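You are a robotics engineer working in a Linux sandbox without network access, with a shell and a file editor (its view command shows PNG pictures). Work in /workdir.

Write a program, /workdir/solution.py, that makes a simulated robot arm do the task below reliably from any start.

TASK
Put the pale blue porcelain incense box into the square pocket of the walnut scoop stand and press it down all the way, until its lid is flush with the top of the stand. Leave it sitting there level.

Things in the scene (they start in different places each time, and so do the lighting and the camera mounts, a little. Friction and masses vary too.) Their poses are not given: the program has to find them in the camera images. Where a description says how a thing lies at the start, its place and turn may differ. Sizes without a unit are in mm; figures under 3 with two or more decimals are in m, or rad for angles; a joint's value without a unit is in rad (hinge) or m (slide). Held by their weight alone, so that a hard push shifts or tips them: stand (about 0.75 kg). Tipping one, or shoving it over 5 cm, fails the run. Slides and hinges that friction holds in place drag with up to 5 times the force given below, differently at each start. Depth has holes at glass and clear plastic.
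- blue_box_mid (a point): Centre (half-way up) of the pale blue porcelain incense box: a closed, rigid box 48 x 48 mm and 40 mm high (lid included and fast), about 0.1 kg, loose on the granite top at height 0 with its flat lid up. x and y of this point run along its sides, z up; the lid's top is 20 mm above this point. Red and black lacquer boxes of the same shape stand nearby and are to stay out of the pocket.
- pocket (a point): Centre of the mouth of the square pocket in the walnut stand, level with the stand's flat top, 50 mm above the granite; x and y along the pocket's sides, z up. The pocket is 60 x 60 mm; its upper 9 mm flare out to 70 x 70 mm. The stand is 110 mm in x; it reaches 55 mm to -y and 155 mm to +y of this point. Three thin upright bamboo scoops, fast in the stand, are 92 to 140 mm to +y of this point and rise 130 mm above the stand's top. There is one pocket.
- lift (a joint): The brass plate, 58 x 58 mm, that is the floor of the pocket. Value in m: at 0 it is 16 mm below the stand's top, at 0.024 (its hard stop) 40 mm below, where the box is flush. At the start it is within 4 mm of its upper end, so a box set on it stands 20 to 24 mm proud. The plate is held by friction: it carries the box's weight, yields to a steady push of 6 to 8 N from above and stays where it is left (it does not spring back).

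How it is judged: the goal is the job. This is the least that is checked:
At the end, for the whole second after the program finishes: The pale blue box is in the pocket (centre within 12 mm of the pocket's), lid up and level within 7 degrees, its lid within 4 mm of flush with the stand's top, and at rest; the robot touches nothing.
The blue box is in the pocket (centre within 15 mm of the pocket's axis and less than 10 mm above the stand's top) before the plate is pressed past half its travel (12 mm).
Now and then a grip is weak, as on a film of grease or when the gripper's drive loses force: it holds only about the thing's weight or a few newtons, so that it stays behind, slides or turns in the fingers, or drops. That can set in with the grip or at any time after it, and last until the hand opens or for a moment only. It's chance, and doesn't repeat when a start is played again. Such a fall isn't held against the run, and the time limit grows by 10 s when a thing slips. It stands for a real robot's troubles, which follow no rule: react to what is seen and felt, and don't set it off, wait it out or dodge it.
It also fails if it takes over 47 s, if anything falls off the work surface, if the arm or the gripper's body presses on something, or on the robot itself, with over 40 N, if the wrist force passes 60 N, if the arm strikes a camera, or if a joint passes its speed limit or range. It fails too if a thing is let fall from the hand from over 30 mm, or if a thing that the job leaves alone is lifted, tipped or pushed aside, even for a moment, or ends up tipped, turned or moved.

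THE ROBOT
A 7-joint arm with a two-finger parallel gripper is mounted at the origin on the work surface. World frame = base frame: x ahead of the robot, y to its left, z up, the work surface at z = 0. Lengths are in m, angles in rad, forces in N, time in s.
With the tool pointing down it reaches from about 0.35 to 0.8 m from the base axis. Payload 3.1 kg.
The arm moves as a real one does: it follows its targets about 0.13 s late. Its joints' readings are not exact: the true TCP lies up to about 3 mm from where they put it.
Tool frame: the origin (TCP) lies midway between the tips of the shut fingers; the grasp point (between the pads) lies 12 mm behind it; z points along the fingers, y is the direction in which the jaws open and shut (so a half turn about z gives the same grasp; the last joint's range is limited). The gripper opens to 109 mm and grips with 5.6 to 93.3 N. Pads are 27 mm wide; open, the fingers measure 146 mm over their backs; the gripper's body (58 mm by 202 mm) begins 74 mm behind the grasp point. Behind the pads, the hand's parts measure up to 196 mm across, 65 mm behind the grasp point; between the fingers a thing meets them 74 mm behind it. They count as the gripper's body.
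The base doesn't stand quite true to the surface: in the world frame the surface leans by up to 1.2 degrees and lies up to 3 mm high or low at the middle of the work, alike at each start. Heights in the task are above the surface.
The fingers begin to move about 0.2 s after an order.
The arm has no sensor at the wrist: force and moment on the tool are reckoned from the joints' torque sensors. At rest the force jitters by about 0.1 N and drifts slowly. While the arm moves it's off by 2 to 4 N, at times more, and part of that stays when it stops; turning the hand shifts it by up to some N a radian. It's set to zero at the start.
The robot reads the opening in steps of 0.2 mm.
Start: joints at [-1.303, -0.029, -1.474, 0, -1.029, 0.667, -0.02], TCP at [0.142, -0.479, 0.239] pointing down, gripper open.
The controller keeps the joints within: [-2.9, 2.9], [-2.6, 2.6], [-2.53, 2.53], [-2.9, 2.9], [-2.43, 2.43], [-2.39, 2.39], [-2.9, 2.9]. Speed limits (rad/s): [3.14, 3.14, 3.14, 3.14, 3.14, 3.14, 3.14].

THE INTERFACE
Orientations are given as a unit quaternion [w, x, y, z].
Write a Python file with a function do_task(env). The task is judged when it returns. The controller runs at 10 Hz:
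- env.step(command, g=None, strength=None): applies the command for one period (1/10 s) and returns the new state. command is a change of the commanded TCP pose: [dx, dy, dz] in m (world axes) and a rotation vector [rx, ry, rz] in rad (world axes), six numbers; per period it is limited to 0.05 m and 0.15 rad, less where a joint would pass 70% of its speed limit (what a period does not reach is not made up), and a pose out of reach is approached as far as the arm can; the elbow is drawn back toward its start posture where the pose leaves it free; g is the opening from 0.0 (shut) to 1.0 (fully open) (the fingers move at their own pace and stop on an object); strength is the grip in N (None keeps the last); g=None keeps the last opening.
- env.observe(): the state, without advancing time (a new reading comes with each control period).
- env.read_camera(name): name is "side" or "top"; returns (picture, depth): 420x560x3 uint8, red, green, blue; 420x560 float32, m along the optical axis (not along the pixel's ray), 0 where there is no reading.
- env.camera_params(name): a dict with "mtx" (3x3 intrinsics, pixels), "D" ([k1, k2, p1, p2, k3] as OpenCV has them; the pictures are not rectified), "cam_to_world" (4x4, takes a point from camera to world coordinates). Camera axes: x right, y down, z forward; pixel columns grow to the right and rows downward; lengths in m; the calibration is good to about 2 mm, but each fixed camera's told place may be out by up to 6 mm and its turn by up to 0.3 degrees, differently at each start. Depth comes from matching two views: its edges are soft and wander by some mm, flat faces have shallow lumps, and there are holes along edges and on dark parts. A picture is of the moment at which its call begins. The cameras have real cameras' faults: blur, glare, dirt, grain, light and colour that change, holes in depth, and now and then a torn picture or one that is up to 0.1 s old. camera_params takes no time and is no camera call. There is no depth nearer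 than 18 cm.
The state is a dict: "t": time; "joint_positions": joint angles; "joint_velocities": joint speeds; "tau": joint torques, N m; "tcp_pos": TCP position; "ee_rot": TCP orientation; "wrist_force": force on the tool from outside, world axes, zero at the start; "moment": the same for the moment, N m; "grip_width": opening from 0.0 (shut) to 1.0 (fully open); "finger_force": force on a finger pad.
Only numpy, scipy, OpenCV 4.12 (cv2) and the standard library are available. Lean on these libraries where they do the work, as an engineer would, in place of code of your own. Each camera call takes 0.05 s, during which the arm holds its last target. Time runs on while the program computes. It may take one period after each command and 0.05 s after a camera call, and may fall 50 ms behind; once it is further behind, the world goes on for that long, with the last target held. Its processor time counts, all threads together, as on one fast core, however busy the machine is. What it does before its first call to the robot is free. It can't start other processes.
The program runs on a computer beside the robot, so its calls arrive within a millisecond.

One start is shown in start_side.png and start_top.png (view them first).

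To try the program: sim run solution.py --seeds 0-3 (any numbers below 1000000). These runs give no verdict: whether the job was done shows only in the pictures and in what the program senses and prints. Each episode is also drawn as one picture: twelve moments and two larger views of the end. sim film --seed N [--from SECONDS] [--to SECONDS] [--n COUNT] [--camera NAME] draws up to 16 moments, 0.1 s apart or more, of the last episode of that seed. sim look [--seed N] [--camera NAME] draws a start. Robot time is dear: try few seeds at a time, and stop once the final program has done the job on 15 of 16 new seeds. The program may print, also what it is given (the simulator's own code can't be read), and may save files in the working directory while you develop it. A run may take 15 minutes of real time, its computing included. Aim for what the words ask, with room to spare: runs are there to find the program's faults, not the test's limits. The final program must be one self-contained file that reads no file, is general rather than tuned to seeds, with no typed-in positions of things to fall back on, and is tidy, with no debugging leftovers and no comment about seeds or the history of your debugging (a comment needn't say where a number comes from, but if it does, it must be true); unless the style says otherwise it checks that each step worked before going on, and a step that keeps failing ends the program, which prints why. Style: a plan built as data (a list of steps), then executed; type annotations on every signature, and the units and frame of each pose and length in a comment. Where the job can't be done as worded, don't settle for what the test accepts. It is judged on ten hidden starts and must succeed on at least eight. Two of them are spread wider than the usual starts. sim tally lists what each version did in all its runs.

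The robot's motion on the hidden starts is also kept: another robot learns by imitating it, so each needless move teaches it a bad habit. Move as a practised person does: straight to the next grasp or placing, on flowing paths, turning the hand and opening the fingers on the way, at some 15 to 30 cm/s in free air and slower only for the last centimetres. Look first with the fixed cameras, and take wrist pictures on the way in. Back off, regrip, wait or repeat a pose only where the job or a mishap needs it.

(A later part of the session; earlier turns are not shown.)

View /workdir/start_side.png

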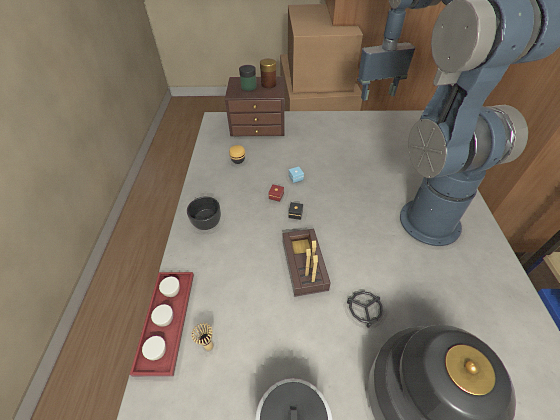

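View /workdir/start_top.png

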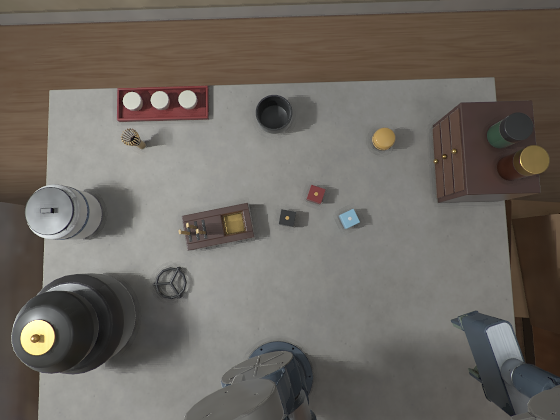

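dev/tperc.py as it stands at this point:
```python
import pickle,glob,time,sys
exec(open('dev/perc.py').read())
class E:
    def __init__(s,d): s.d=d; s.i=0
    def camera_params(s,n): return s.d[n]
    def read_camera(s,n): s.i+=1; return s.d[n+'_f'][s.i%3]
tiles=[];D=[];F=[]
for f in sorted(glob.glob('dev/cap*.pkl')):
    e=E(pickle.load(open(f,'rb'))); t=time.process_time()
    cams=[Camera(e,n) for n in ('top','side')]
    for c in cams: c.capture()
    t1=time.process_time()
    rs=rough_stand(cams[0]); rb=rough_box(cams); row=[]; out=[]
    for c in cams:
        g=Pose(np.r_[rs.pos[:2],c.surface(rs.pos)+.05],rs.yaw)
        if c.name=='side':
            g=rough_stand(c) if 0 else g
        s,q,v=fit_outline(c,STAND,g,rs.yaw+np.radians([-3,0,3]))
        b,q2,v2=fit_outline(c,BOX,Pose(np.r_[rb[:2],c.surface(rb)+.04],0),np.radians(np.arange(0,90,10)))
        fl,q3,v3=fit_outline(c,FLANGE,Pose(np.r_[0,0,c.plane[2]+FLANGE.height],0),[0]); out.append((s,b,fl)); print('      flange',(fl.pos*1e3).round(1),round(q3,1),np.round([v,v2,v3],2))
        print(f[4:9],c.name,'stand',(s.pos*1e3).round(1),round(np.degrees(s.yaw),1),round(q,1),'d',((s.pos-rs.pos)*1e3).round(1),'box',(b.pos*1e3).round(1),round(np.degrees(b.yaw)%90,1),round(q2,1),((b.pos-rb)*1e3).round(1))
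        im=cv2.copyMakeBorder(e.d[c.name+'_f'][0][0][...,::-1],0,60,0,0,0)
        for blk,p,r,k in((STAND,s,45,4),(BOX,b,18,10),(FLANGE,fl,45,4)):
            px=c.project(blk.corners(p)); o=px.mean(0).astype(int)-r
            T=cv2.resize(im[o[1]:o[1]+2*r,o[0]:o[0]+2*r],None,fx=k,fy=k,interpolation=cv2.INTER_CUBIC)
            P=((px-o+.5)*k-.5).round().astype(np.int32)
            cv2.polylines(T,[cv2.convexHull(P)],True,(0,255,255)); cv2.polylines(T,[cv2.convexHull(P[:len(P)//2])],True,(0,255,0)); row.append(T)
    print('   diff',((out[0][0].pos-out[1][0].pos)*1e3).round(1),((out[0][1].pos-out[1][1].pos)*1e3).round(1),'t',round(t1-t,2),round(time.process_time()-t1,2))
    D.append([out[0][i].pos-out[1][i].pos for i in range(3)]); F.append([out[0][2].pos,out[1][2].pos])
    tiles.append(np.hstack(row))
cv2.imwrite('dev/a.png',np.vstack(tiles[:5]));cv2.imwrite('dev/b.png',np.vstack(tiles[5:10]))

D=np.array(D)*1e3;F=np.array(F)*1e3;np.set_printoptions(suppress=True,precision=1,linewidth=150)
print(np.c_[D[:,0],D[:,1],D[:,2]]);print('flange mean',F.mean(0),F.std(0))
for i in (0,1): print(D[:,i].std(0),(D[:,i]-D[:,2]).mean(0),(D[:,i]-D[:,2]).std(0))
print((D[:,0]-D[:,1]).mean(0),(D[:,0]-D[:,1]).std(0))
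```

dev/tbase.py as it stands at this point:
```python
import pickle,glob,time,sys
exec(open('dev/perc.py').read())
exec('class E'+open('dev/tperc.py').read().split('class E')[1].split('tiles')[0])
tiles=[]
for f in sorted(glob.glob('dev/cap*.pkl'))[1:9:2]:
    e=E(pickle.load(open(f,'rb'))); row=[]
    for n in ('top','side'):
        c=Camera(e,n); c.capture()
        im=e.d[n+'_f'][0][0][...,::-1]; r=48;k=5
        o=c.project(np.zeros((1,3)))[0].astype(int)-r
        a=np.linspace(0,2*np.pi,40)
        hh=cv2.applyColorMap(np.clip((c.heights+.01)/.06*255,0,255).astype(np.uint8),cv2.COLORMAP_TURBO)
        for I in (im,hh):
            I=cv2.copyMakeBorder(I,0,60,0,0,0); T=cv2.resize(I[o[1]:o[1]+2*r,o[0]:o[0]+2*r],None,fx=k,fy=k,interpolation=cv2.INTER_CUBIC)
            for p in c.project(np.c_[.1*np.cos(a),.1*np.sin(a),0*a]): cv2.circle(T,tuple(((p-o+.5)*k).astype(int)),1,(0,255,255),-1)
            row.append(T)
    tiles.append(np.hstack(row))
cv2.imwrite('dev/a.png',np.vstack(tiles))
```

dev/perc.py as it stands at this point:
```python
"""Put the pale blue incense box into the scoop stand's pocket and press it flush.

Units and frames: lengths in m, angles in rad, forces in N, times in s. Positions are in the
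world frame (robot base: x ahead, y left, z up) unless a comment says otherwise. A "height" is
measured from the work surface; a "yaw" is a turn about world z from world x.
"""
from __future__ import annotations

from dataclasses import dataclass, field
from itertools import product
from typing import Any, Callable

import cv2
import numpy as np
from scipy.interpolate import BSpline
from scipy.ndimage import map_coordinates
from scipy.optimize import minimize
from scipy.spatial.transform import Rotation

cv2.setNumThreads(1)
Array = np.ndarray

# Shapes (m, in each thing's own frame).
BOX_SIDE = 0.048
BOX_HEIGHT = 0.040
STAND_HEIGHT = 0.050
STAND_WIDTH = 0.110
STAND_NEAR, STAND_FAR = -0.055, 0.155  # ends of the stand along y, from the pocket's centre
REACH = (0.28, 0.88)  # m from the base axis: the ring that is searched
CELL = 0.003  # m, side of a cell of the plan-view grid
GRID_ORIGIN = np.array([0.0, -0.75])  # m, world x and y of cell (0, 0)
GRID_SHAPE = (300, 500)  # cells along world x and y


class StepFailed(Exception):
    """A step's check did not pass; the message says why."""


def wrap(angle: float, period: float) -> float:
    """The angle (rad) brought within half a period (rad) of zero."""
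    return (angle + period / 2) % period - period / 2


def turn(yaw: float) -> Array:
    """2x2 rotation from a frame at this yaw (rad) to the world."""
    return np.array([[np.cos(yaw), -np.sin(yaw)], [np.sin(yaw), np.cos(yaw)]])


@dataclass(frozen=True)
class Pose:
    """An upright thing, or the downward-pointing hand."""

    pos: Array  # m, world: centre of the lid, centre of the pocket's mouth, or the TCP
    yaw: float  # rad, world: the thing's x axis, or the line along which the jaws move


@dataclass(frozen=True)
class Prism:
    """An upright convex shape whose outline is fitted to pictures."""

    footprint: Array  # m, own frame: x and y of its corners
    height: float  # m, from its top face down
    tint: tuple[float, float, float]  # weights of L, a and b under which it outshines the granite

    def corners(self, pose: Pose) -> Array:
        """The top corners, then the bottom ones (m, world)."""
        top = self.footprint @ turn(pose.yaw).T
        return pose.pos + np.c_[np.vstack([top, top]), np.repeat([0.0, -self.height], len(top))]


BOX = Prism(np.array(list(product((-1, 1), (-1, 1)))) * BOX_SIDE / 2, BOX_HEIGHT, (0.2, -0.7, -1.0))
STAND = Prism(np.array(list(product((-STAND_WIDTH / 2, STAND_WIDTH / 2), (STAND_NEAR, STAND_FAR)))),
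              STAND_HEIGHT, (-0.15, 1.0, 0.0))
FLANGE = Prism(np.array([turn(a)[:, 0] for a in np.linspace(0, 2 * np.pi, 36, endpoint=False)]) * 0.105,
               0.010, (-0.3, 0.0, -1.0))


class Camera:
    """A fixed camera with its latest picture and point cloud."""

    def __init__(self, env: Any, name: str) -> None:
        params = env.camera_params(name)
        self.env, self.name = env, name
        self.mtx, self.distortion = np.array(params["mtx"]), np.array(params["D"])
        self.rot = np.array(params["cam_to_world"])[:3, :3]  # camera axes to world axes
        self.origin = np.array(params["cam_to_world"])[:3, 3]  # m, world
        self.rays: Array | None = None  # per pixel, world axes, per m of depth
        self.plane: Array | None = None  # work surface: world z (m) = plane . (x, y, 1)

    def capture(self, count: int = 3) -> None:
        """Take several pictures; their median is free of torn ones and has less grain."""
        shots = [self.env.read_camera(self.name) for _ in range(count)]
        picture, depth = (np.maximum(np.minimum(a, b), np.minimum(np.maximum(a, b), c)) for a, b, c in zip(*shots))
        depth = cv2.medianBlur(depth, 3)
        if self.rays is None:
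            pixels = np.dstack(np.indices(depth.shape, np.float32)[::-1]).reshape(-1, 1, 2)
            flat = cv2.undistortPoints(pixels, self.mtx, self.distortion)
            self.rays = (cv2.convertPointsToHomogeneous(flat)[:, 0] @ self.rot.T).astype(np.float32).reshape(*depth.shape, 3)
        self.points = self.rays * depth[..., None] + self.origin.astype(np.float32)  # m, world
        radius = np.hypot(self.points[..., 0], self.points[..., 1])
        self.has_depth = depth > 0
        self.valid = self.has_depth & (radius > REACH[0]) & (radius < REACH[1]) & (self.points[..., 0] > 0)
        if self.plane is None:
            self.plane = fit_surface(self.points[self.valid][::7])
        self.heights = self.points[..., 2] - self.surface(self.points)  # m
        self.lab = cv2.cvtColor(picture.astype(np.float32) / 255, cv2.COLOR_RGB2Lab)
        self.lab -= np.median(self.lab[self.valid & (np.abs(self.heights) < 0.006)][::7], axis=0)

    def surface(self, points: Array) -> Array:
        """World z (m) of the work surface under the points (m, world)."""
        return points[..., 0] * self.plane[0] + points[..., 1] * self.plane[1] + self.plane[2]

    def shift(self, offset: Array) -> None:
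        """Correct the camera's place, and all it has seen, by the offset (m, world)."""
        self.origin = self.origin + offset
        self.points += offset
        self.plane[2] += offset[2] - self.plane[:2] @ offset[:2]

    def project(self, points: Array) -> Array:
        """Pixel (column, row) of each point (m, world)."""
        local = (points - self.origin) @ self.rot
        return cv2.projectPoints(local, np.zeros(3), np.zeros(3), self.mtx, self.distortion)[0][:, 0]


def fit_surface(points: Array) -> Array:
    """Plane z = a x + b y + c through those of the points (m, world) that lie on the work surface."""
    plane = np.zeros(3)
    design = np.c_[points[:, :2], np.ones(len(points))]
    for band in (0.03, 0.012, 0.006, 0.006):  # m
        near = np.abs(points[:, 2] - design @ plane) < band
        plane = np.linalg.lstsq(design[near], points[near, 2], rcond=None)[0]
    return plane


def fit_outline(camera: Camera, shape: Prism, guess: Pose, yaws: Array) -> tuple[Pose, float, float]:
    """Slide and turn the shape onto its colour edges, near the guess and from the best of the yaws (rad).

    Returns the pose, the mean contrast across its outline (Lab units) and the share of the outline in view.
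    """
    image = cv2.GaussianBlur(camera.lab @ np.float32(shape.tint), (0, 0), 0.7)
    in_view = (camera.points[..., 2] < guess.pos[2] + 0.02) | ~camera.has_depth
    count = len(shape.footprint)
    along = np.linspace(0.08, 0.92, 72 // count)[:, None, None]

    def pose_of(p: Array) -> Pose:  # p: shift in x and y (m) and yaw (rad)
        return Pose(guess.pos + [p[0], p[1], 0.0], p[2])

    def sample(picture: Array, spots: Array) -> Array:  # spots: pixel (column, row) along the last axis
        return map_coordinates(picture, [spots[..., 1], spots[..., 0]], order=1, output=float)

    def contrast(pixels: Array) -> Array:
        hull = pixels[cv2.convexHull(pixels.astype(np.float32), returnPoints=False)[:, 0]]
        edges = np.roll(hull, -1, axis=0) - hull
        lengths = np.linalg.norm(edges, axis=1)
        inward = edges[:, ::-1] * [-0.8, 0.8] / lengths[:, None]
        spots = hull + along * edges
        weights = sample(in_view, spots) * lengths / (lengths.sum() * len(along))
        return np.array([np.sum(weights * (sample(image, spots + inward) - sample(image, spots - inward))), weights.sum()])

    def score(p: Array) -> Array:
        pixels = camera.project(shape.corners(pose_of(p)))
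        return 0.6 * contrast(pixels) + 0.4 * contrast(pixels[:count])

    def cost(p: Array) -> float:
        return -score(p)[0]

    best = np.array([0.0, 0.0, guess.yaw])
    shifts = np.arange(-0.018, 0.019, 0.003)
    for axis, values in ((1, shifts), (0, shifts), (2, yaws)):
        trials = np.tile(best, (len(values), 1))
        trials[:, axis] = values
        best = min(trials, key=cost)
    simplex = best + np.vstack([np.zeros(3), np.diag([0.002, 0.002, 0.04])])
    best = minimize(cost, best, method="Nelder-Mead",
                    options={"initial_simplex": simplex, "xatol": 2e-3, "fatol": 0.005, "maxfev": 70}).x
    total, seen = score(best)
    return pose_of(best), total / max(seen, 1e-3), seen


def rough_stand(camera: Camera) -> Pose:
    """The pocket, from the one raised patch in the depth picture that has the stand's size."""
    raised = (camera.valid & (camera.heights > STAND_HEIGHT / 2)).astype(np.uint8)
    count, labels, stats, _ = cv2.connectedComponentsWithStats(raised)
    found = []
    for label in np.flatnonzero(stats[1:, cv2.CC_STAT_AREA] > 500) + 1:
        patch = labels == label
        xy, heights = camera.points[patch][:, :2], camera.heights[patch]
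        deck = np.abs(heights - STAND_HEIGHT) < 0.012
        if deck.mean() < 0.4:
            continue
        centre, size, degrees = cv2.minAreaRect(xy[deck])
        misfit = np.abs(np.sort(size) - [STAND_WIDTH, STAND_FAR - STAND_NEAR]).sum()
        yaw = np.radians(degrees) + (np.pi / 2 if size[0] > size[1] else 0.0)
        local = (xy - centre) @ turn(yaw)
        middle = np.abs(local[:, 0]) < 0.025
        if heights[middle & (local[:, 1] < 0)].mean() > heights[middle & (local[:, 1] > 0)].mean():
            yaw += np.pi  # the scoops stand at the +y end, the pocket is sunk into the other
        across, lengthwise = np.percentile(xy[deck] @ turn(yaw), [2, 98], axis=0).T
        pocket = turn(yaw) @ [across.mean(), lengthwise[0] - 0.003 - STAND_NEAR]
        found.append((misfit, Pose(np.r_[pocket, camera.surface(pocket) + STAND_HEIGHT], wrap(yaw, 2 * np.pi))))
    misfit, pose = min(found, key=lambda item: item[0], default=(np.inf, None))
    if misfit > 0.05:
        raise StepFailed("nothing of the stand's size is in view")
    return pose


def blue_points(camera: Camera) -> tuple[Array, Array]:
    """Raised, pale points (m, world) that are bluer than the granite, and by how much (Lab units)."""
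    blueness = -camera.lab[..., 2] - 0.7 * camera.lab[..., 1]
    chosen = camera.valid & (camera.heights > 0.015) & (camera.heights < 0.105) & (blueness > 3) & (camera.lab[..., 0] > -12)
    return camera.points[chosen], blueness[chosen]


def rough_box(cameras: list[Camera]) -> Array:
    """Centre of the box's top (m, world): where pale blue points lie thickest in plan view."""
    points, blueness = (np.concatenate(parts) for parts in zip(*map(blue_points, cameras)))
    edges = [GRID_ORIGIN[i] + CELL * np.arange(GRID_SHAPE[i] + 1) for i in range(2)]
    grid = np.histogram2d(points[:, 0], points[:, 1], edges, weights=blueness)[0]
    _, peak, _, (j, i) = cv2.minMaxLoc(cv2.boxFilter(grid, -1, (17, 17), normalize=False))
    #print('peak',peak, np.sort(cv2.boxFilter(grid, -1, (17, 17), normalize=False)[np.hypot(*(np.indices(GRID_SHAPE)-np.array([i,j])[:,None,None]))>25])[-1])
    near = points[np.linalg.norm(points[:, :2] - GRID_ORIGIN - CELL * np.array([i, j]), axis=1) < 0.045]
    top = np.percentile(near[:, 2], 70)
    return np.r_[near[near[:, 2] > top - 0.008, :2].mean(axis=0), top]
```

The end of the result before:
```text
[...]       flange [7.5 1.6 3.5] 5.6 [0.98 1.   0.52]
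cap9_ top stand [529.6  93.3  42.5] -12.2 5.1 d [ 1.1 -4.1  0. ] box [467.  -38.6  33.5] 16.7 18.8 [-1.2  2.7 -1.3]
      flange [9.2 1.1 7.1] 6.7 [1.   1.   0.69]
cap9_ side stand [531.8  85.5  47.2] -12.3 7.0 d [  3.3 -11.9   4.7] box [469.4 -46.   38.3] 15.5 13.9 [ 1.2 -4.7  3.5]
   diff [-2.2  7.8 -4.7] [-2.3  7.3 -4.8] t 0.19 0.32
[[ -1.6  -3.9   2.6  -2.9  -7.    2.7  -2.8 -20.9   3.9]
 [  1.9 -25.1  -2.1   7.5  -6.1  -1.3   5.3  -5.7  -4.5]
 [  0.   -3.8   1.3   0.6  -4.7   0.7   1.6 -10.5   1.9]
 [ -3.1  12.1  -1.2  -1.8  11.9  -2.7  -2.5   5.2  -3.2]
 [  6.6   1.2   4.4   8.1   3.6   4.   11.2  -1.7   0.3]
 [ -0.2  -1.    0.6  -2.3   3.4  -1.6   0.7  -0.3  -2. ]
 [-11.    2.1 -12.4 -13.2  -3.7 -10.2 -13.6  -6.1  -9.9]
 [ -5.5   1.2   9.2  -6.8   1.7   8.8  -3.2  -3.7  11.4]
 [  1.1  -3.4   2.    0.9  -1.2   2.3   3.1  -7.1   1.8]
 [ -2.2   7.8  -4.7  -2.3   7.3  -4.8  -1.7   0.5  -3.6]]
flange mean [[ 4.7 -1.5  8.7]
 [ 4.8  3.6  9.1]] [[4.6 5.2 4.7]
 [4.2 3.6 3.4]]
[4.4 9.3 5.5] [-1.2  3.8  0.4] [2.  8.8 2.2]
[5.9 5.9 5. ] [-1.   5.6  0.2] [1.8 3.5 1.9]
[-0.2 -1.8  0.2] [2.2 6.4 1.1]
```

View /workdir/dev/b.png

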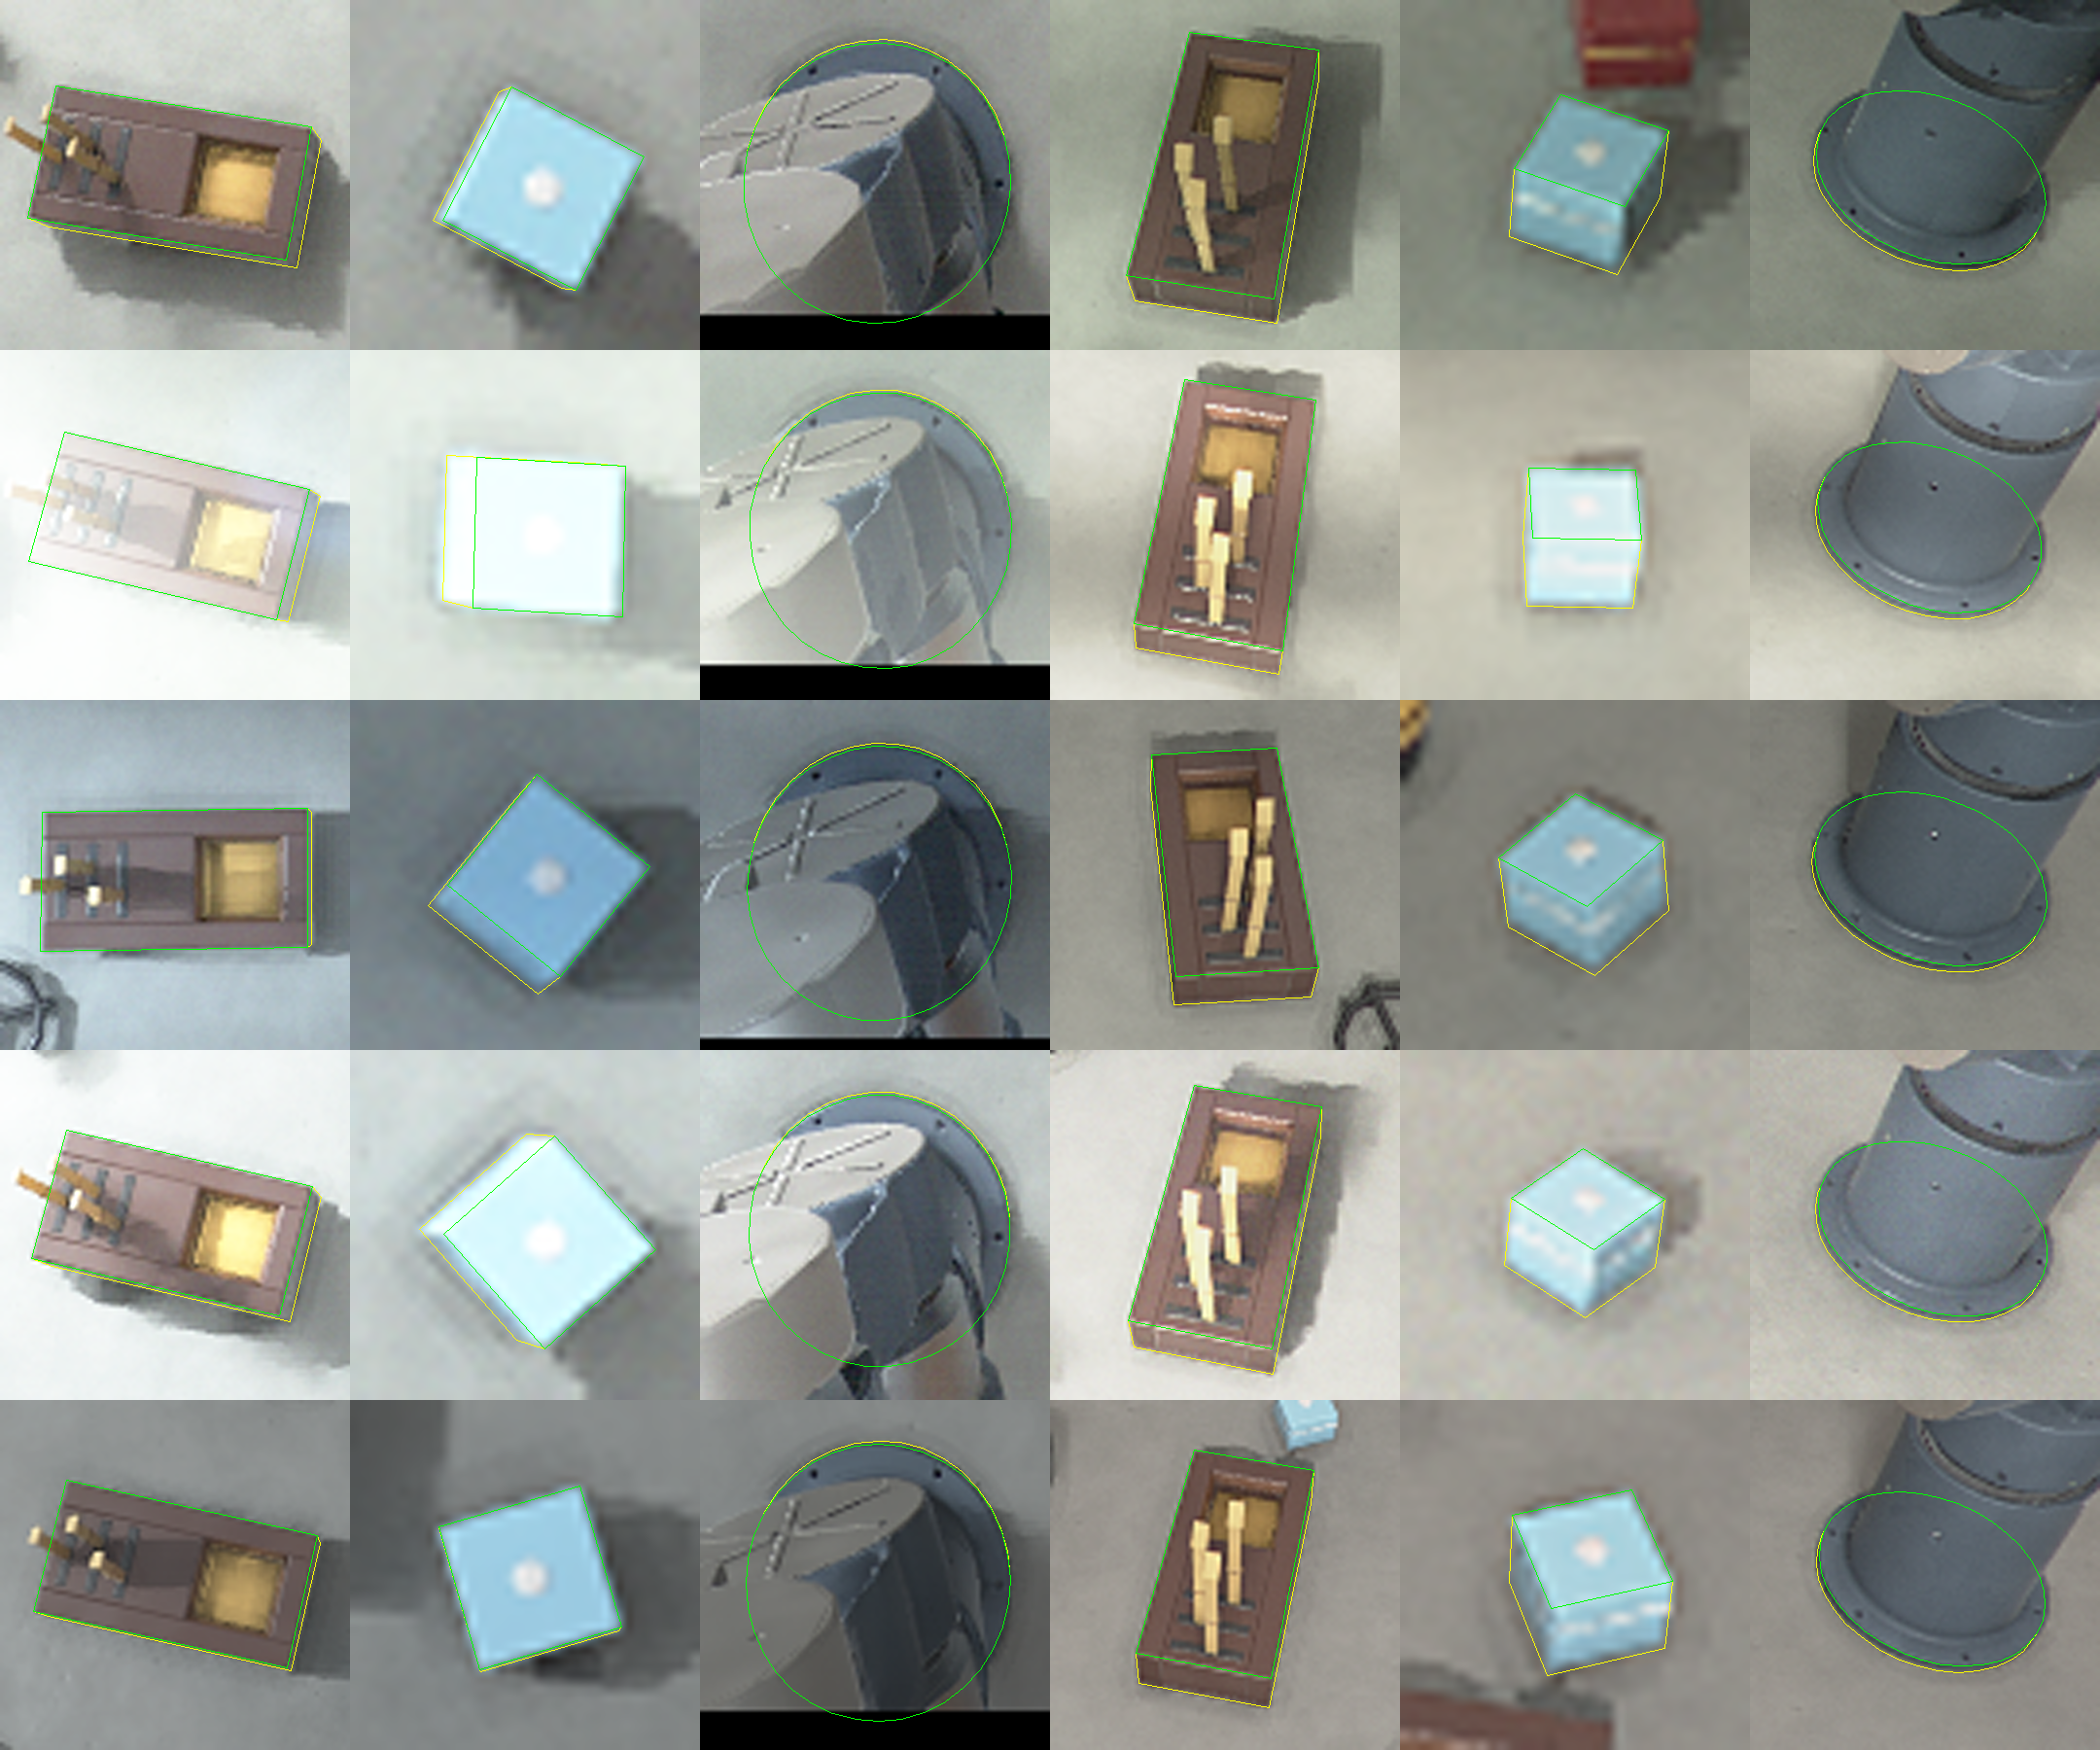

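```bash
cd /workdir; cat > dev/trad.py <<'E'
import pickle,glob,time,sys
exec(open('dev/perc.py').read())
exec('class E'+open('dev/tperc.py').read().split('class E')[1].split('tiles')[0])
np.set_printoptions(suppress=True,precision=1,linewidth=150)
C=[]
for f in sorted(glob.glob('dev/cap*.pkl')):
    e=E(pickle.load(open(f,'rb'))); cs=[Camera(e,n) for n in ('top','side')]
    for c in cs: c.capture()
    C.append(cs)
for tint in [(-.3,0,-1),(-.6,0,-1)]:
 for h in (.006,.010,.014):
  for r in (.104,.106,.108,.110,.112):
    P=Prism(FLANGE.footprint/.105*r,h,tint)
    R=np.array([[ (lambda o:np.r_[o[0].pos[:2]*1e3,o[1]*o[2]*10])(fit_outline(c,P,Pose(np.r_[0,0,c.plane[2]+h],0),[0])) for c in cs] for cs in C])
    print(tint,h,r,R.mean(0).ravel(),R[0,0])
E
python dev/trad.py
```

```text
(-0.3, 0, -1) 0.006 0.104 [ 5.4 -0.6 31.7  6.4  4.7 47.5] [11.4 -1.  28.2]
(-0.3, 0, -1) 0.006 0.106 [ 3.1  0.  33.3  4.2  2.6 55.7] [ 9.1 -0.6 27.5]
(-0.3, 0, -1) 0.006 0.108 [ 1.1  1.5 34.6  2.7  0.6 62.6] [ 7.6  0.7 30.7]
(-0.3, 0, -1) 0.006 0.11 [-1.1  2.6 33.5  1.6 -1.2 60.7] [ 4.4  1.5 27.5]
(-0.3, 0, -1) 0.006 0.112 [-1.8  5.3 29.7  0.6 -3.  50.8] [ 2.3  2.4 25.4]
(-0.3, 0, -1) 0.01 0.104 [ 5.7 -0.6 31.5  6.8  4.5 43.3] [11.6 -0.6 28. ]
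(-0.3, 0, -1) 0.01 0.106 [ 3.5  0.3 33.3  4.2  2.6 53.1] [ 9.5  0.1 30.3]
(-0.3, 0, -1) 0.01 0.108 [ 1.4  1.5 33.5  3.1  1.  57.5] [ 7.1  0.5 26.8]
(-0.3, 0, -1) 0.01 0.11 [-0.8  2.7 32.6  2.2 -0.6 51.7] [ 4.6  1.3 25.9]
(-0.3, 0, -1) 0.01 0.112 [-2.7  4.  30.7  1.8 -2.9 42.1] [ 3.2  2.1 24.6]
(-0.3, 0, -1) 0.014 0.104 [ 6.2 -0.8 30.8  4.5  3.5 43.7] [12.3 -0.6 27.2]
(-0.3, 0, -1) 0.014 0.106 [ 4.1  0.4 32.6  3.7  1.9 52.1] [ 9.9  0.1 31.1]
(-0.3, 0, -1) 0.014 0.108 [ 1.9  1.7 32.5  2.9  0.5 51.6] [ 7.4  0.1 25.9]
(-0.3, 0, -1) 0.014 0.11 [-0.3  2.9 31.2  2.1 -1.2 43.4] [ 5.5  2.5 24.1]
(-0.3, 0, -1) 0.014 0.112 [-2.5  4.1 29.4 -0.6 -3.4 36.3] [ 3.4  2.8 23.1]
(-0.6, 0, -1) 0.006 0.104 [ 6.4  0.5 38.9  6.9  5.2 63.1] [11.3 -1.3 38.4]
(-0.6, 0, -1) 0.006 0.106 [ 2.1  2.7 38.7  4.6  3.1 73.5] [ 9.4 13.6 15.3]
(-0.6, 0, -1) 0.006 0.108 [ 1.3  0.8 45.2  3.1  1.  83.3] [ 7.7  0.7 43.9]
(-0.6, 0, -1) 0.006 0.11 [-0.6  2.  43.7  2.  -0.7 81.8] [ 4.8  1.3 38. ]
(-0.6, 0, -1) 0.006 0.112 [-1.5  5.  39.7  1.2 -2.7 69.2] [ 2.8  2.3 35.8]
(-0.6, 0, -1) 0.01 0.104 [ 5.4  0.3 38.4  7.5  5.4 56.8] [11.9 -1.1 38.1]
(-0.6, 0, -1) 0.01 0.106 [ 2.6  2.9 38.4  4.5  3.  69.8] [10.6 13.9 15.5]
(-0.6, 0, -1) 0.01 0.108 [ 1.8  1.  44.2  3.5  1.5 76.5] [ 7.9  0.1 40.7]
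(-0.6, 0, -1) 0.01 0.11 [-0.2  2.4 42.4  2.7  0.1 70. ] [ 5.3  1.9 36.5]
(-0.6, 0, -1) 0.01 0.112 [-2.2  3.8 40.5  2.  -2.1 57.1] [ 3.2  2.8 34.2]
(-0.6, 0, -1) 0.014 0.104 [ 5.3  0.2 37.6  4.8  3.7 57.3] [12.5 -0.9 37.3]
(-0.6, 0, -1) 0.014 0.106 [ 3.2  1.7 40.5  3.9  2.2 69.2] [10.3 -0.1 43.9]
(-0.6, 0, -1) 0.014 0.108 [ 2.3  1.1 42.5  3.1  0.7 69.4] [ 9.4  0.3 36.8]
(-0.6, 0, -1) 0.014 0.11 [ 0.   2.6 41.2  3.1  0.1 58.8] [ 5.4  1.8 34.6]
(-0.6, 0, -1) 0.014 0.112 [-1.8  3.8 38.8  1.  -2.1 48.9] [ 3.9  1.8 32.7]
```

```bash
cd /workdir; cat > solution.py <<'E'
"""Put the pale blue incense box into the scoop stand's pocket and press it flush.

Units and frames: lengths in m, angles in rad, forces in N, times in s. Positions are in the
world frame (robot base: x ahead, y left, z up) unless a comment says otherwise. A "height" is
measured from the work surface; a "yaw" is a turn about world z from world x.
"""
from dataclasses import dataclass
from itertools import product
from typing import Any, Callable, NamedTuple

import cv2
import numpy as np
from scipy.interpolate import BSpline
from scipy.spatial.transform import Rotation

cv2.setNumThreads(1)
Array = np.ndarray
UP = np.array([0.0, 0.0, 1.0])

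# Shapes (m, in each thing's own frame).
BOX_SIDE, BOX_HEIGHT = 0.048, 0.040
STAND_WIDTH, STAND_HEIGHT = 0.110, 0.050
STAND_NEAR, STAND_FAR = -0.055, 0.155  # ends of the stand along y, from the pocket's centre
PLATE_DEPTH = 0.016  # below the stand's top, at the plate's upper end
FLANGE_RADIUS, FLANGE_HEIGHT = 0.1085, 0.006  # the disc at the robot's foot, as measured in pictures

# The hand (m, tool frame).
FULL_OPENING = 0.109
FINGER_THICKNESS, FINGER_WIDTH = 0.0185, 0.027
BODY_LENGTH, BODY_WIDTH, BODY_BEHIND_TIPS = 0.202, 0.058, 0.077

# Seeing (m, world).
SEARCH_RING = (0.25, 0.88)  # distances from the base axis between which things are looked for
WORK_MIDDLE = np.array([0.5, 0.0])  # x and y near which the surface lies within 3 mm of z = 0

# Moving.
PERIOD = 0.1  # s
CRUISE, CREEP = 0.28, 0.03  # m/s, in free air and at a touch
ACCELERATION = 0.6  # m/s^2
TURN_RATE = 1.1  # rad/s
GRIP_DEPTH = 0.016  # m, fingertips below the lid: they stay above the stand when the box is on the plate
GRIP_FORCE = 40.0  # N


class StepFailed(Exception):
    """A step's check did not pass; the message says why."""


class Pose(NamedTuple):
    """An upright thing, or the downward-pointing hand."""

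    pos: Array  # m, world: centre of the top face, centre of the pocket's mouth, or the TCP
    yaw: float  # rad, world: the thing's x axis, or the line along which the jaws move


def wrap(angle: float, period: float) -> float:
    """The angle (rad) brought within half a period (rad) of zero."""
    return (angle + period / 2) % period - period / 2


def turn(yaw: float) -> Array:
    """2x2 rotation from a frame at this yaw (rad) to the world."""
    return np.array([[np.cos(yaw), -np.sin(yaw)], [np.sin(yaw), np.cos(yaw)]])


# ---------------------------------------------------------------------------------- seeing


@dataclass(frozen=True)
class Prism:
    """An upright convex shape whose outline is fitted to pictures."""

    footprint: Array  # m, own frame: x and y of its corners
    height: float  # m, from its top face down
    tint: tuple[float, float, float]  # weights of L, a and b under which it outshines the granite
    leeway: float  # m, how far from a first guess it is looked for

    def corners(self, pose: Pose) -> Array:
        """The top corners, then the bottom ones (m, world)."""
        top = self.footprint @ turn(pose.yaw).T
        return pose.pos + np.c_[np.vstack([top, top]), np.repeat([0.0, -self.height], len(top))]


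BOX = Prism(np.array(list(product((-1, 1), (-1, 1)))) * BOX_SIDE / 2, BOX_HEIGHT, (0.2, -0.7, -1.0), 0.012)
STAND = Prism(np.array(list(product((-STAND_WIDTH / 2, STAND_WIDTH / 2), (STAND_NEAR, STAND_FAR)))),
              STAND_HEIGHT, (-0.15, 1.0, 0.0), 0.009)
FLANGE = Prism(np.array([turn(a)[:, 0] for a in np.radians(range(0, 360, 10))]) * FLANGE_RADIUS,
               FLANGE_HEIGHT, (-0.5, 0.0, -1.0), 0.015)


class Fit(NamedTuple):
    """A shape as found in one picture."""

    pose: Pose
    contrast: float  # Lab units, mean step across the visible outline
    seen: float  # share of the outline that nothing hides


class Camera:
    """A fixed camera with its latest picture and point cloud."""

    def __init__(self, env: Any, name: str) -> None:
        params = env.camera_params(name)
        self.env, self.name = env, name
        self.mtx, self.distortion = np.array(params["mtx"]), np.array(params["D"])
        self.rot = np.array(params["cam_to_world"])[:3, :3]  # camera axes to world axes
        self.origin = np.array(params["cam_to_world"])[:3, 3]  # m, world
        self.rays: Array | None = None  # per pixel, world axes, m per m of depth
        self.plane: Array | None = None  # work surface: world z (m) = plane . (x, y, 1)

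    def capture(self) -> None:
        """Take three pictures; their median has less grain and outvotes a torn one."""
        shots = [self.env.read_camera(self.name) for _ in range(3)]
        picture, depth = (np.clip(c, np.minimum(a, b), np.maximum(a, b)) for a, b, c in zip(*shots))
        depth = cv2.medianBlur(depth, 3)
        if self.rays is None:
            flat = cv2.initInverseRectificationMap(self.mtx, self.distortion, None, np.eye(3), depth.shape[::-1], cv2.CV_32FC2)[0]
            self.rays = cv2.transform(flat, self.rot)
        self.points = self.rays * depth[..., None] + np.float32(self.origin)  # m, world
        x, y = self.points[..., 0], self.points[..., 1]
        radius = np.sqrt(x * x + y * y)
        self.has_depth = depth > 0
        self.in_reach = self.has_depth & (x > 0) & (radius > SEARCH_RING[0]) & (radius < SEARCH_RING[1])
        if self.plane is None:
            self.plane = fit_surface(self.points[::3, ::3][self.in_reach[::3, ::3]])
        self.heights = self.points[..., 2] - self.surface(self.points)  # m
        self.lab = cv2.cvtColor(picture, cv2.COLOR_RGB2Lab) * np.float32([100 / 255, 1, 1])
        granite = self.in_reach & (np.abs(self.heights) < 0.006)
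        self.lab -= np.median(self.lab[::4, ::4][granite[::4, ::4]], axis=0)

    def surface(self, points: Array) -> Array:
        """World z (m) of the work surface under the points (m, world)."""
        return points[..., 0] * self.plane[0] + points[..., 1] * self.plane[1] + self.plane[2]

    def at_height(self, point: Array, height: float) -> Array:
        """The point (m, world) moved up or down to this height (m)."""
        return np.array([point[0], point[1], self.surface(point) + height])

    def project(self, points: Array) -> Array:
        """Pixel (column, row) of each point (m, world)."""
        local = (points - self.origin) @ self.rot
        return cv2.projectPoints(local, np.zeros(3), np.zeros(3), self.mtx, self.distortion)[0][:, 0]

    def register(self) -> None:
        """Correct the camera's told place by the robot's foot, which is at the origin, and by the surface."""
        offset = -self.surface(WORK_MIDDLE) * UP  # m, world
        foot = fit_outline(self, FLANGE, Pose(self.at_height(np.zeros(2), FLANGE_HEIGHT), 0.0), 0.0)
        if foot.contrast > 2.0 and foot.seen > 0.3:
            offset[:2] = -foot.pose.pos[:2]
        self.origin = self.origin + offset
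        self.points += offset
        self.plane[2] += offset[2] - self.plane[:2] @ offset[:2]


def fit_surface(points: Array) -> Array:
    """Plane z = a x + b y + c through those of the points (m, world) that lie on the work surface."""
    plane = np.zeros(3)
    design = np.c_[points[:, :2], np.ones(len(points))]
    for band in (0.03, 0.012, 0.006, 0.006):  # m
        near = np.abs(points[:, 2] - design @ plane) < band
        plane = np.linalg.lstsq(design[near], points[near, 2], rcond=None)[0]
    return plane


def fit_outline(camera: Camera, shape: Prism, guess: Pose, yaw_leeway: float) -> Fit:
    """Slide the shape, and turn it by up to yaw_leeway (rad), until it lies on its colour edges."""
    image = cv2.GaussianBlur(cv2.transform(camera.lab, np.float32([shape.tint])), (0, 0), 0.7)
    in_view = np.float32((camera.points[..., 2] < guess.pos[2] + 0.02) | ~camera.has_depth)
    count = len(shape.footprint)
    along = np.linspace(0.08, 0.92, 72 // count)[:, None, None]
    nudged = camera.project(guess.pos + np.array([[0, 0, 0], [0.001, 0, 0], [0, 0.001, 0]]))
    pixels_per_metre = (nudged[1:] - nudged[0]) / 0.001

    def measure(pixels: Array, shifts: Array) -> Array:
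        """Step across the hull of the pixels, and its share in view, for each shift (m, world x and y)."""
        hull = pixels[cv2.convexHull(np.float32(pixels), returnPoints=False)[:, 0]]
        edges = np.roll(hull, -1, axis=0) - hull
        lengths = np.linalg.norm(edges, axis=1)
        inward = np.tile(edges[:, ::-1] * [-0.8, 0.8] / lengths[:, None], (len(along), 1))
        spots = (hull + along * edges).reshape(1, -1, 2) + (shifts @ pixels_per_metre)[:, None]
        visible, inside, outside = (cv2.remap(source, np.float32(spots + step), None, cv2.INTER_LINEAR)
                                    for source, step in ((in_view, 0), (image, inward), (image, -inward)))
        weights = visible * np.tile(lengths, len(along)) / (lengths.sum() * len(along))
        return np.c_[np.sum(weights * (inside - outside), axis=1), weights.sum(axis=1)]

    pose = guess
    for scale in (1.0, 0.25, 0.06):  # coarse to fine
        shifts = np.array(list(product(np.linspace(-1, 1, 9), repeat=2))) * shape.leeway * scale
        yaws = np.unique(pose.yaw + np.linspace(-1, 1, 7) * yaw_leeway * scale)
        outlines = [camera.project(shape.corners(Pose(pose.pos, yaw))) for yaw in yaws]
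        scores = np.array([0.7 * measure(whole, shifts) + 0.3 * measure(whole[:count], shifts) for whole in outlines])
        i, j = np.unravel_index(scores[..., 0].argmax(), scores.shape[:2])
        pose = Pose(pose.pos + np.r_[shifts[j], 0.0], yaws[i])
    step, seen = scores[i, j]
    return Fit(pose, step / max(seen, 1e-3), seen)


def fuse(fits: list[Fit], symmetry: float, min_contrast: float) -> Pose | None:
    """Mean pose of the sound fits that agree with the clearest; yaws count modulo symmetry (rad)."""
    sound = [fit for fit in fits if fit.seen > 0.8 and fit.contrast > min_contrast]
    if not sound:
        return None
    best = max(sound, key=lambda fit: fit.contrast).pose
    poses = [fit.pose for fit in sound if np.linalg.norm(fit.pose.pos[:2] - best.pos[:2]) < 0.009]
    return Pose(np.mean([pose.pos for pose in poses], axis=0),
                best.yaw + np.mean([wrap(pose.yaw - best.yaw, symmetry) for pose in poses]))


def find_pocket(cameras: list[Camera]) -> Pose:
    """The pocket: the stand is picked out by its size in depth from above, then fitted in colour."""
    top = cameras[0]
    _, labels, stats, _ = cv2.connectedComponentsWithStats(np.uint8(top.in_reach & (top.heights > STAND_HEIGHT / 2)))
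    best_misfit, guess = 0.06, None  # m
    for label in np.flatnonzero(stats[1:, cv2.CC_STAT_AREA] > 500) + 1:
        xy, heights = top.points[labels == label][:, :2], top.heights[labels == label]
        deck = np.abs(heights - STAND_HEIGHT) < 0.012
        if deck.mean() < 0.4:
            continue
        centre, size, degrees = cv2.minAreaRect(xy[deck])
        misfit = np.abs(np.sort(size) - [STAND_WIDTH, STAND_FAR - STAND_NEAR]).sum()
        if misfit > best_misfit:
            continue
        yaw = np.radians(degrees) + (np.pi / 2 if size[0] > size[1] else 0.0)
        local = (xy - centre) @ turn(yaw)  # m, along the stand's sides
        middle = np.abs(local[:, 0]) < 0.025
        if heights[middle & (local[:, 1] < 0)].mean() > heights[middle & (local[:, 1] > 0)].mean():
            yaw += np.pi  # the scoops rise from the +y end, the pocket is sunk into the other
        across, lengthwise = np.percentile(xy[deck] @ turn(yaw), [1, 99], axis=0).T
        best_misfit, guess = misfit, Pose(turn(yaw) @ [across.mean(), lengthwise[0] - STAND_NEAR], yaw)
    if guess is None:
        raise StepFailed("nothing of the stand's size is in view")
    pocket = fuse([fit_outline(camera, STAND, Pose(camera.at_height(guess.pos, STAND_HEIGHT), guess.yaw), 0.08)
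                   for camera in cameras], 2 * np.pi, 2.0)
    if pocket is None:
        raise StepFailed("the stand's outline is not clear in either picture")
    return pocket


def blue_points(camera: Camera) -> Array:
    """Raised pale blue points, as rows of world x, world y, height (m) and blueness (Lab units)."""
    blueness = -camera.lab[..., 2] - 0.7 * camera.lab[..., 1]
    chosen = camera.in_reach & (np.abs(camera.heights - 0.06) < 0.045) & (blueness > 3) & (camera.lab[..., 0] > -12)
    return np.c_[camera.points[chosen][:, :2], camera.heights[chosen], blueness[chosen]]


def find_box(cameras: list[Camera]) -> Pose | None:
    """The box's lid: first where pale blue lies thickest in plan view, then fitted in colour."""
    points = np.vstack([blue_points(camera) for camera in cameras])
    edges = np.arange(-SEARCH_RING[1], SEARCH_RING[1], BOX_SIDE / 8)  # m, world x and y
    grid = np.histogram2d(points[:, 0], points[:, 1], [edges, edges], weights=points[:, 3])[0]
    _, peak, _, cell = cv2.minMaxLoc(cv2.boxFilter(grid, -1, (9, 9), normalize=False))
    if peak < 400:
        return None
    near = points[np.linalg.norm(points[:, :2] - edges[list(cell[::-1])], axis=1) < BOX_SIDE]
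    height = np.percentile(near[:, 2], 70)
    centre = near[near[:, 2] > height - 0.008, :2].mean(axis=0)
    if height < BOX_HEIGHT + 0.012:
        height = BOX_HEIGHT
    return fuse([fit_outline(camera, BOX, Pose(camera.at_height(centre, height), 0.0), 0.68) for camera in cameras],
                np.pi / 2, 4.0)


E
cat > dev/tperc2.py <<'E'
import pickle,glob,time,sys
exec(open('solution.py').read())
exec('class E'+open('dev/tperc.py').read().split('class E')[1].split('tiles')[0])
np.set_printoptions(suppress=True,precision=1,linewidth=150)
_f=fuse
def fuse(fits,a,b):
    print('   ',fits[0].pose.pos*1e3,'d',(fits[0].pose.pos-fits[1].pose.pos)*1e3,[round(float(np.degrees(wrap(f.pose.yaw,a))),1) for f in fits],np.array([f[1:] for f in fits]).ravel())
    return _f(fits,a,b)
for f in sorted(glob.glob('dev/cap*.pkl')):
    e=E(pickle.load(open(f,'rb'))); t=time.process_time(); cs=[Camera(e,n) for n in ('top','side')]
    for c in cs: c.capture()
    t1=time.process_time()
    o=[c.origin for c in cs]
    for c in cs: c.register()
    print(f,[(c.origin-a)*1e3 for c,a in zip(cs,o)])
    find_pocket(cs); find_box(cs); print('    t',round(t1-t,2),round(time.process_time()-t1,2))
E
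OPENBLAS_NUM_THREADS=1 python dev/tperc2.py
```

```text
dev/cap0_74178.pkl [array([-7.3, -0.7, -1.7]), array([-11.2,  -5.9,   1.2])]
    [505.5 174.7  48.6] d [ 2.4  0.7 -0.3] [-11.6, -11.5] [4.9 1.  6.5 1. ]
    [ 680.2 -122.3   41.4] d [ 1.5 -1.9 -0.2] [2.5, 3.2] [13.4  1.  15.8  1. ]
    t 0.2 0.07
dev/cap1_51587.pkl [array([-4.2, -2.8,  1.3]), array([-0.9, -4.5, -0.7])]
    [506.4  98.1  49.2] d [ 4.2 -0.7 -0. ] [-13.9, -13.5] [3.8 1.  6.3 1. ]
    [ 620.6 -178.2   41.1] d [ 4.3 -4.3  0.7] [-43.9, -43.8] [16.   1.  14.3  1. ]
    t 0.1 0.07
dev/cap2_13097.pkl [array([-0.9,  3. , -3.4]), array([-0.9, -1.7, -2.2])]
    [564.9 104.2  48.7] d [-0.   0.8  0.2] [2.3, 2.3] [6.4 1.  9.  1. ]
    [ 515.  -226.6   42.7] d [ 0.9  0.2 -0.4] [-40.5, -39.0] [15.9  1.  13.   1. ]
    t 0.1 0.07
dev/cap3_89543.pkl [array([ 6.1, -8.7,  7.9]), array([1.9, 1.9, 5.4])]
    [614.9 189.6  49. ] d [1.1 1.6 1.3] [12.5, 12.8] [4.6 1.  6.7 1. ]
    [537.7 -41.4  40.1] d [ 3.   1.7 -0.3] [0.8, 0.0] [14.1  1.  13.6  1. ]
    t 0.09 0.07
dev/cap4_46141.pkl [array([-4.2, -2.8, -4.4]), array([4.2, 0.7, 0.3])]
    [475.3 200.4  48.2] d [-2.  -2.7 -0.4] [-7.0, -6.6] [3.3 1.  6.1 1. ]
    [424.6  23.3  39.6] d [-0.   0.7 -0.7] [-34.9, -34.0] [17.5  1.  14.3  1. ]
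    t 0.1 0.07
dev/cap5_73660.pkl [array([-0.9, -4.9,  0.9]), array([-1.9,  0.7,  0.2])]
    [605.3 237.9  48.9] d [ 1.3 -6.6  1.3] [-9.1, -8.7] [5.5 1.  7.  1. ]
    [ 409.  -156.1   40.6] d [-1.1 -2.3 -0.9] [-27.5, -26.0] [17.1  1.  12.8  1. ]
    t 0.09 0.07
dev/cap6_219.pkl [array([8.9, 3.3, 9.6]), array([-5.6,  2.6, -2.2])]
    [487.7 246.7  47.8] d [ 3.5  2.7 -0.6] [-13.7, -13.2] [3.1 1.  9.5 1. ]
    [ 340.3 -355.7   44.2] d [ 1.5 -2.5  1.6] [-5.6, -4.2] [ 5.3  1.  15.3  1. ]
    t 0.09 0.06
dev/cap7_35651.pkl [array([ 0.9,  4.9, -5.1]), array([-3.3,  7.3,  4. ])]
    [413.5 126.2  48.6] d [-1.3 -0.7  0.2] [0.6, 0.7] [6.2 1.  6.8 1. ]
    [ 620.5 -228.5   42.6] d [-2.6 -0.5 -0.2] [-39.7, -39.7] [16.2  1.  13.9  1. ]
    t 0.09 0.07
dev/cap8_92443.pkl [array([-1.6, -2.3,  4.6]), array([ 0.9, -4.2,  6.8])]
    [568.9 211.8  48.9] d [-1.6 -2.1 -0.1] [-11.6, -11.7] [6.1 1.  7.8 1. ]
    [ 348.6 -320.4   41.7] d [-1.5  0.9  0.1] [42.2, 43.8] [ 9.7  1.  12.3  1. ]
    t 0.09 0.07
dev/cap9_86783.pkl [array([-3.5, -3.5,  6.8]), array([-6.3,  3.3,  2. ])]
    [526.5  89.9  49.3] d [0.7 1.  0. ] [-12.0, -12.1] [5.1 1.  7.1 1. ]
    [463.6 -42.1  40.3] d [ 0.7  0.8 -0. ] [17.0, 15.5] [18.8  1.  14.3  1. ]
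    t 0.1 0.07
```

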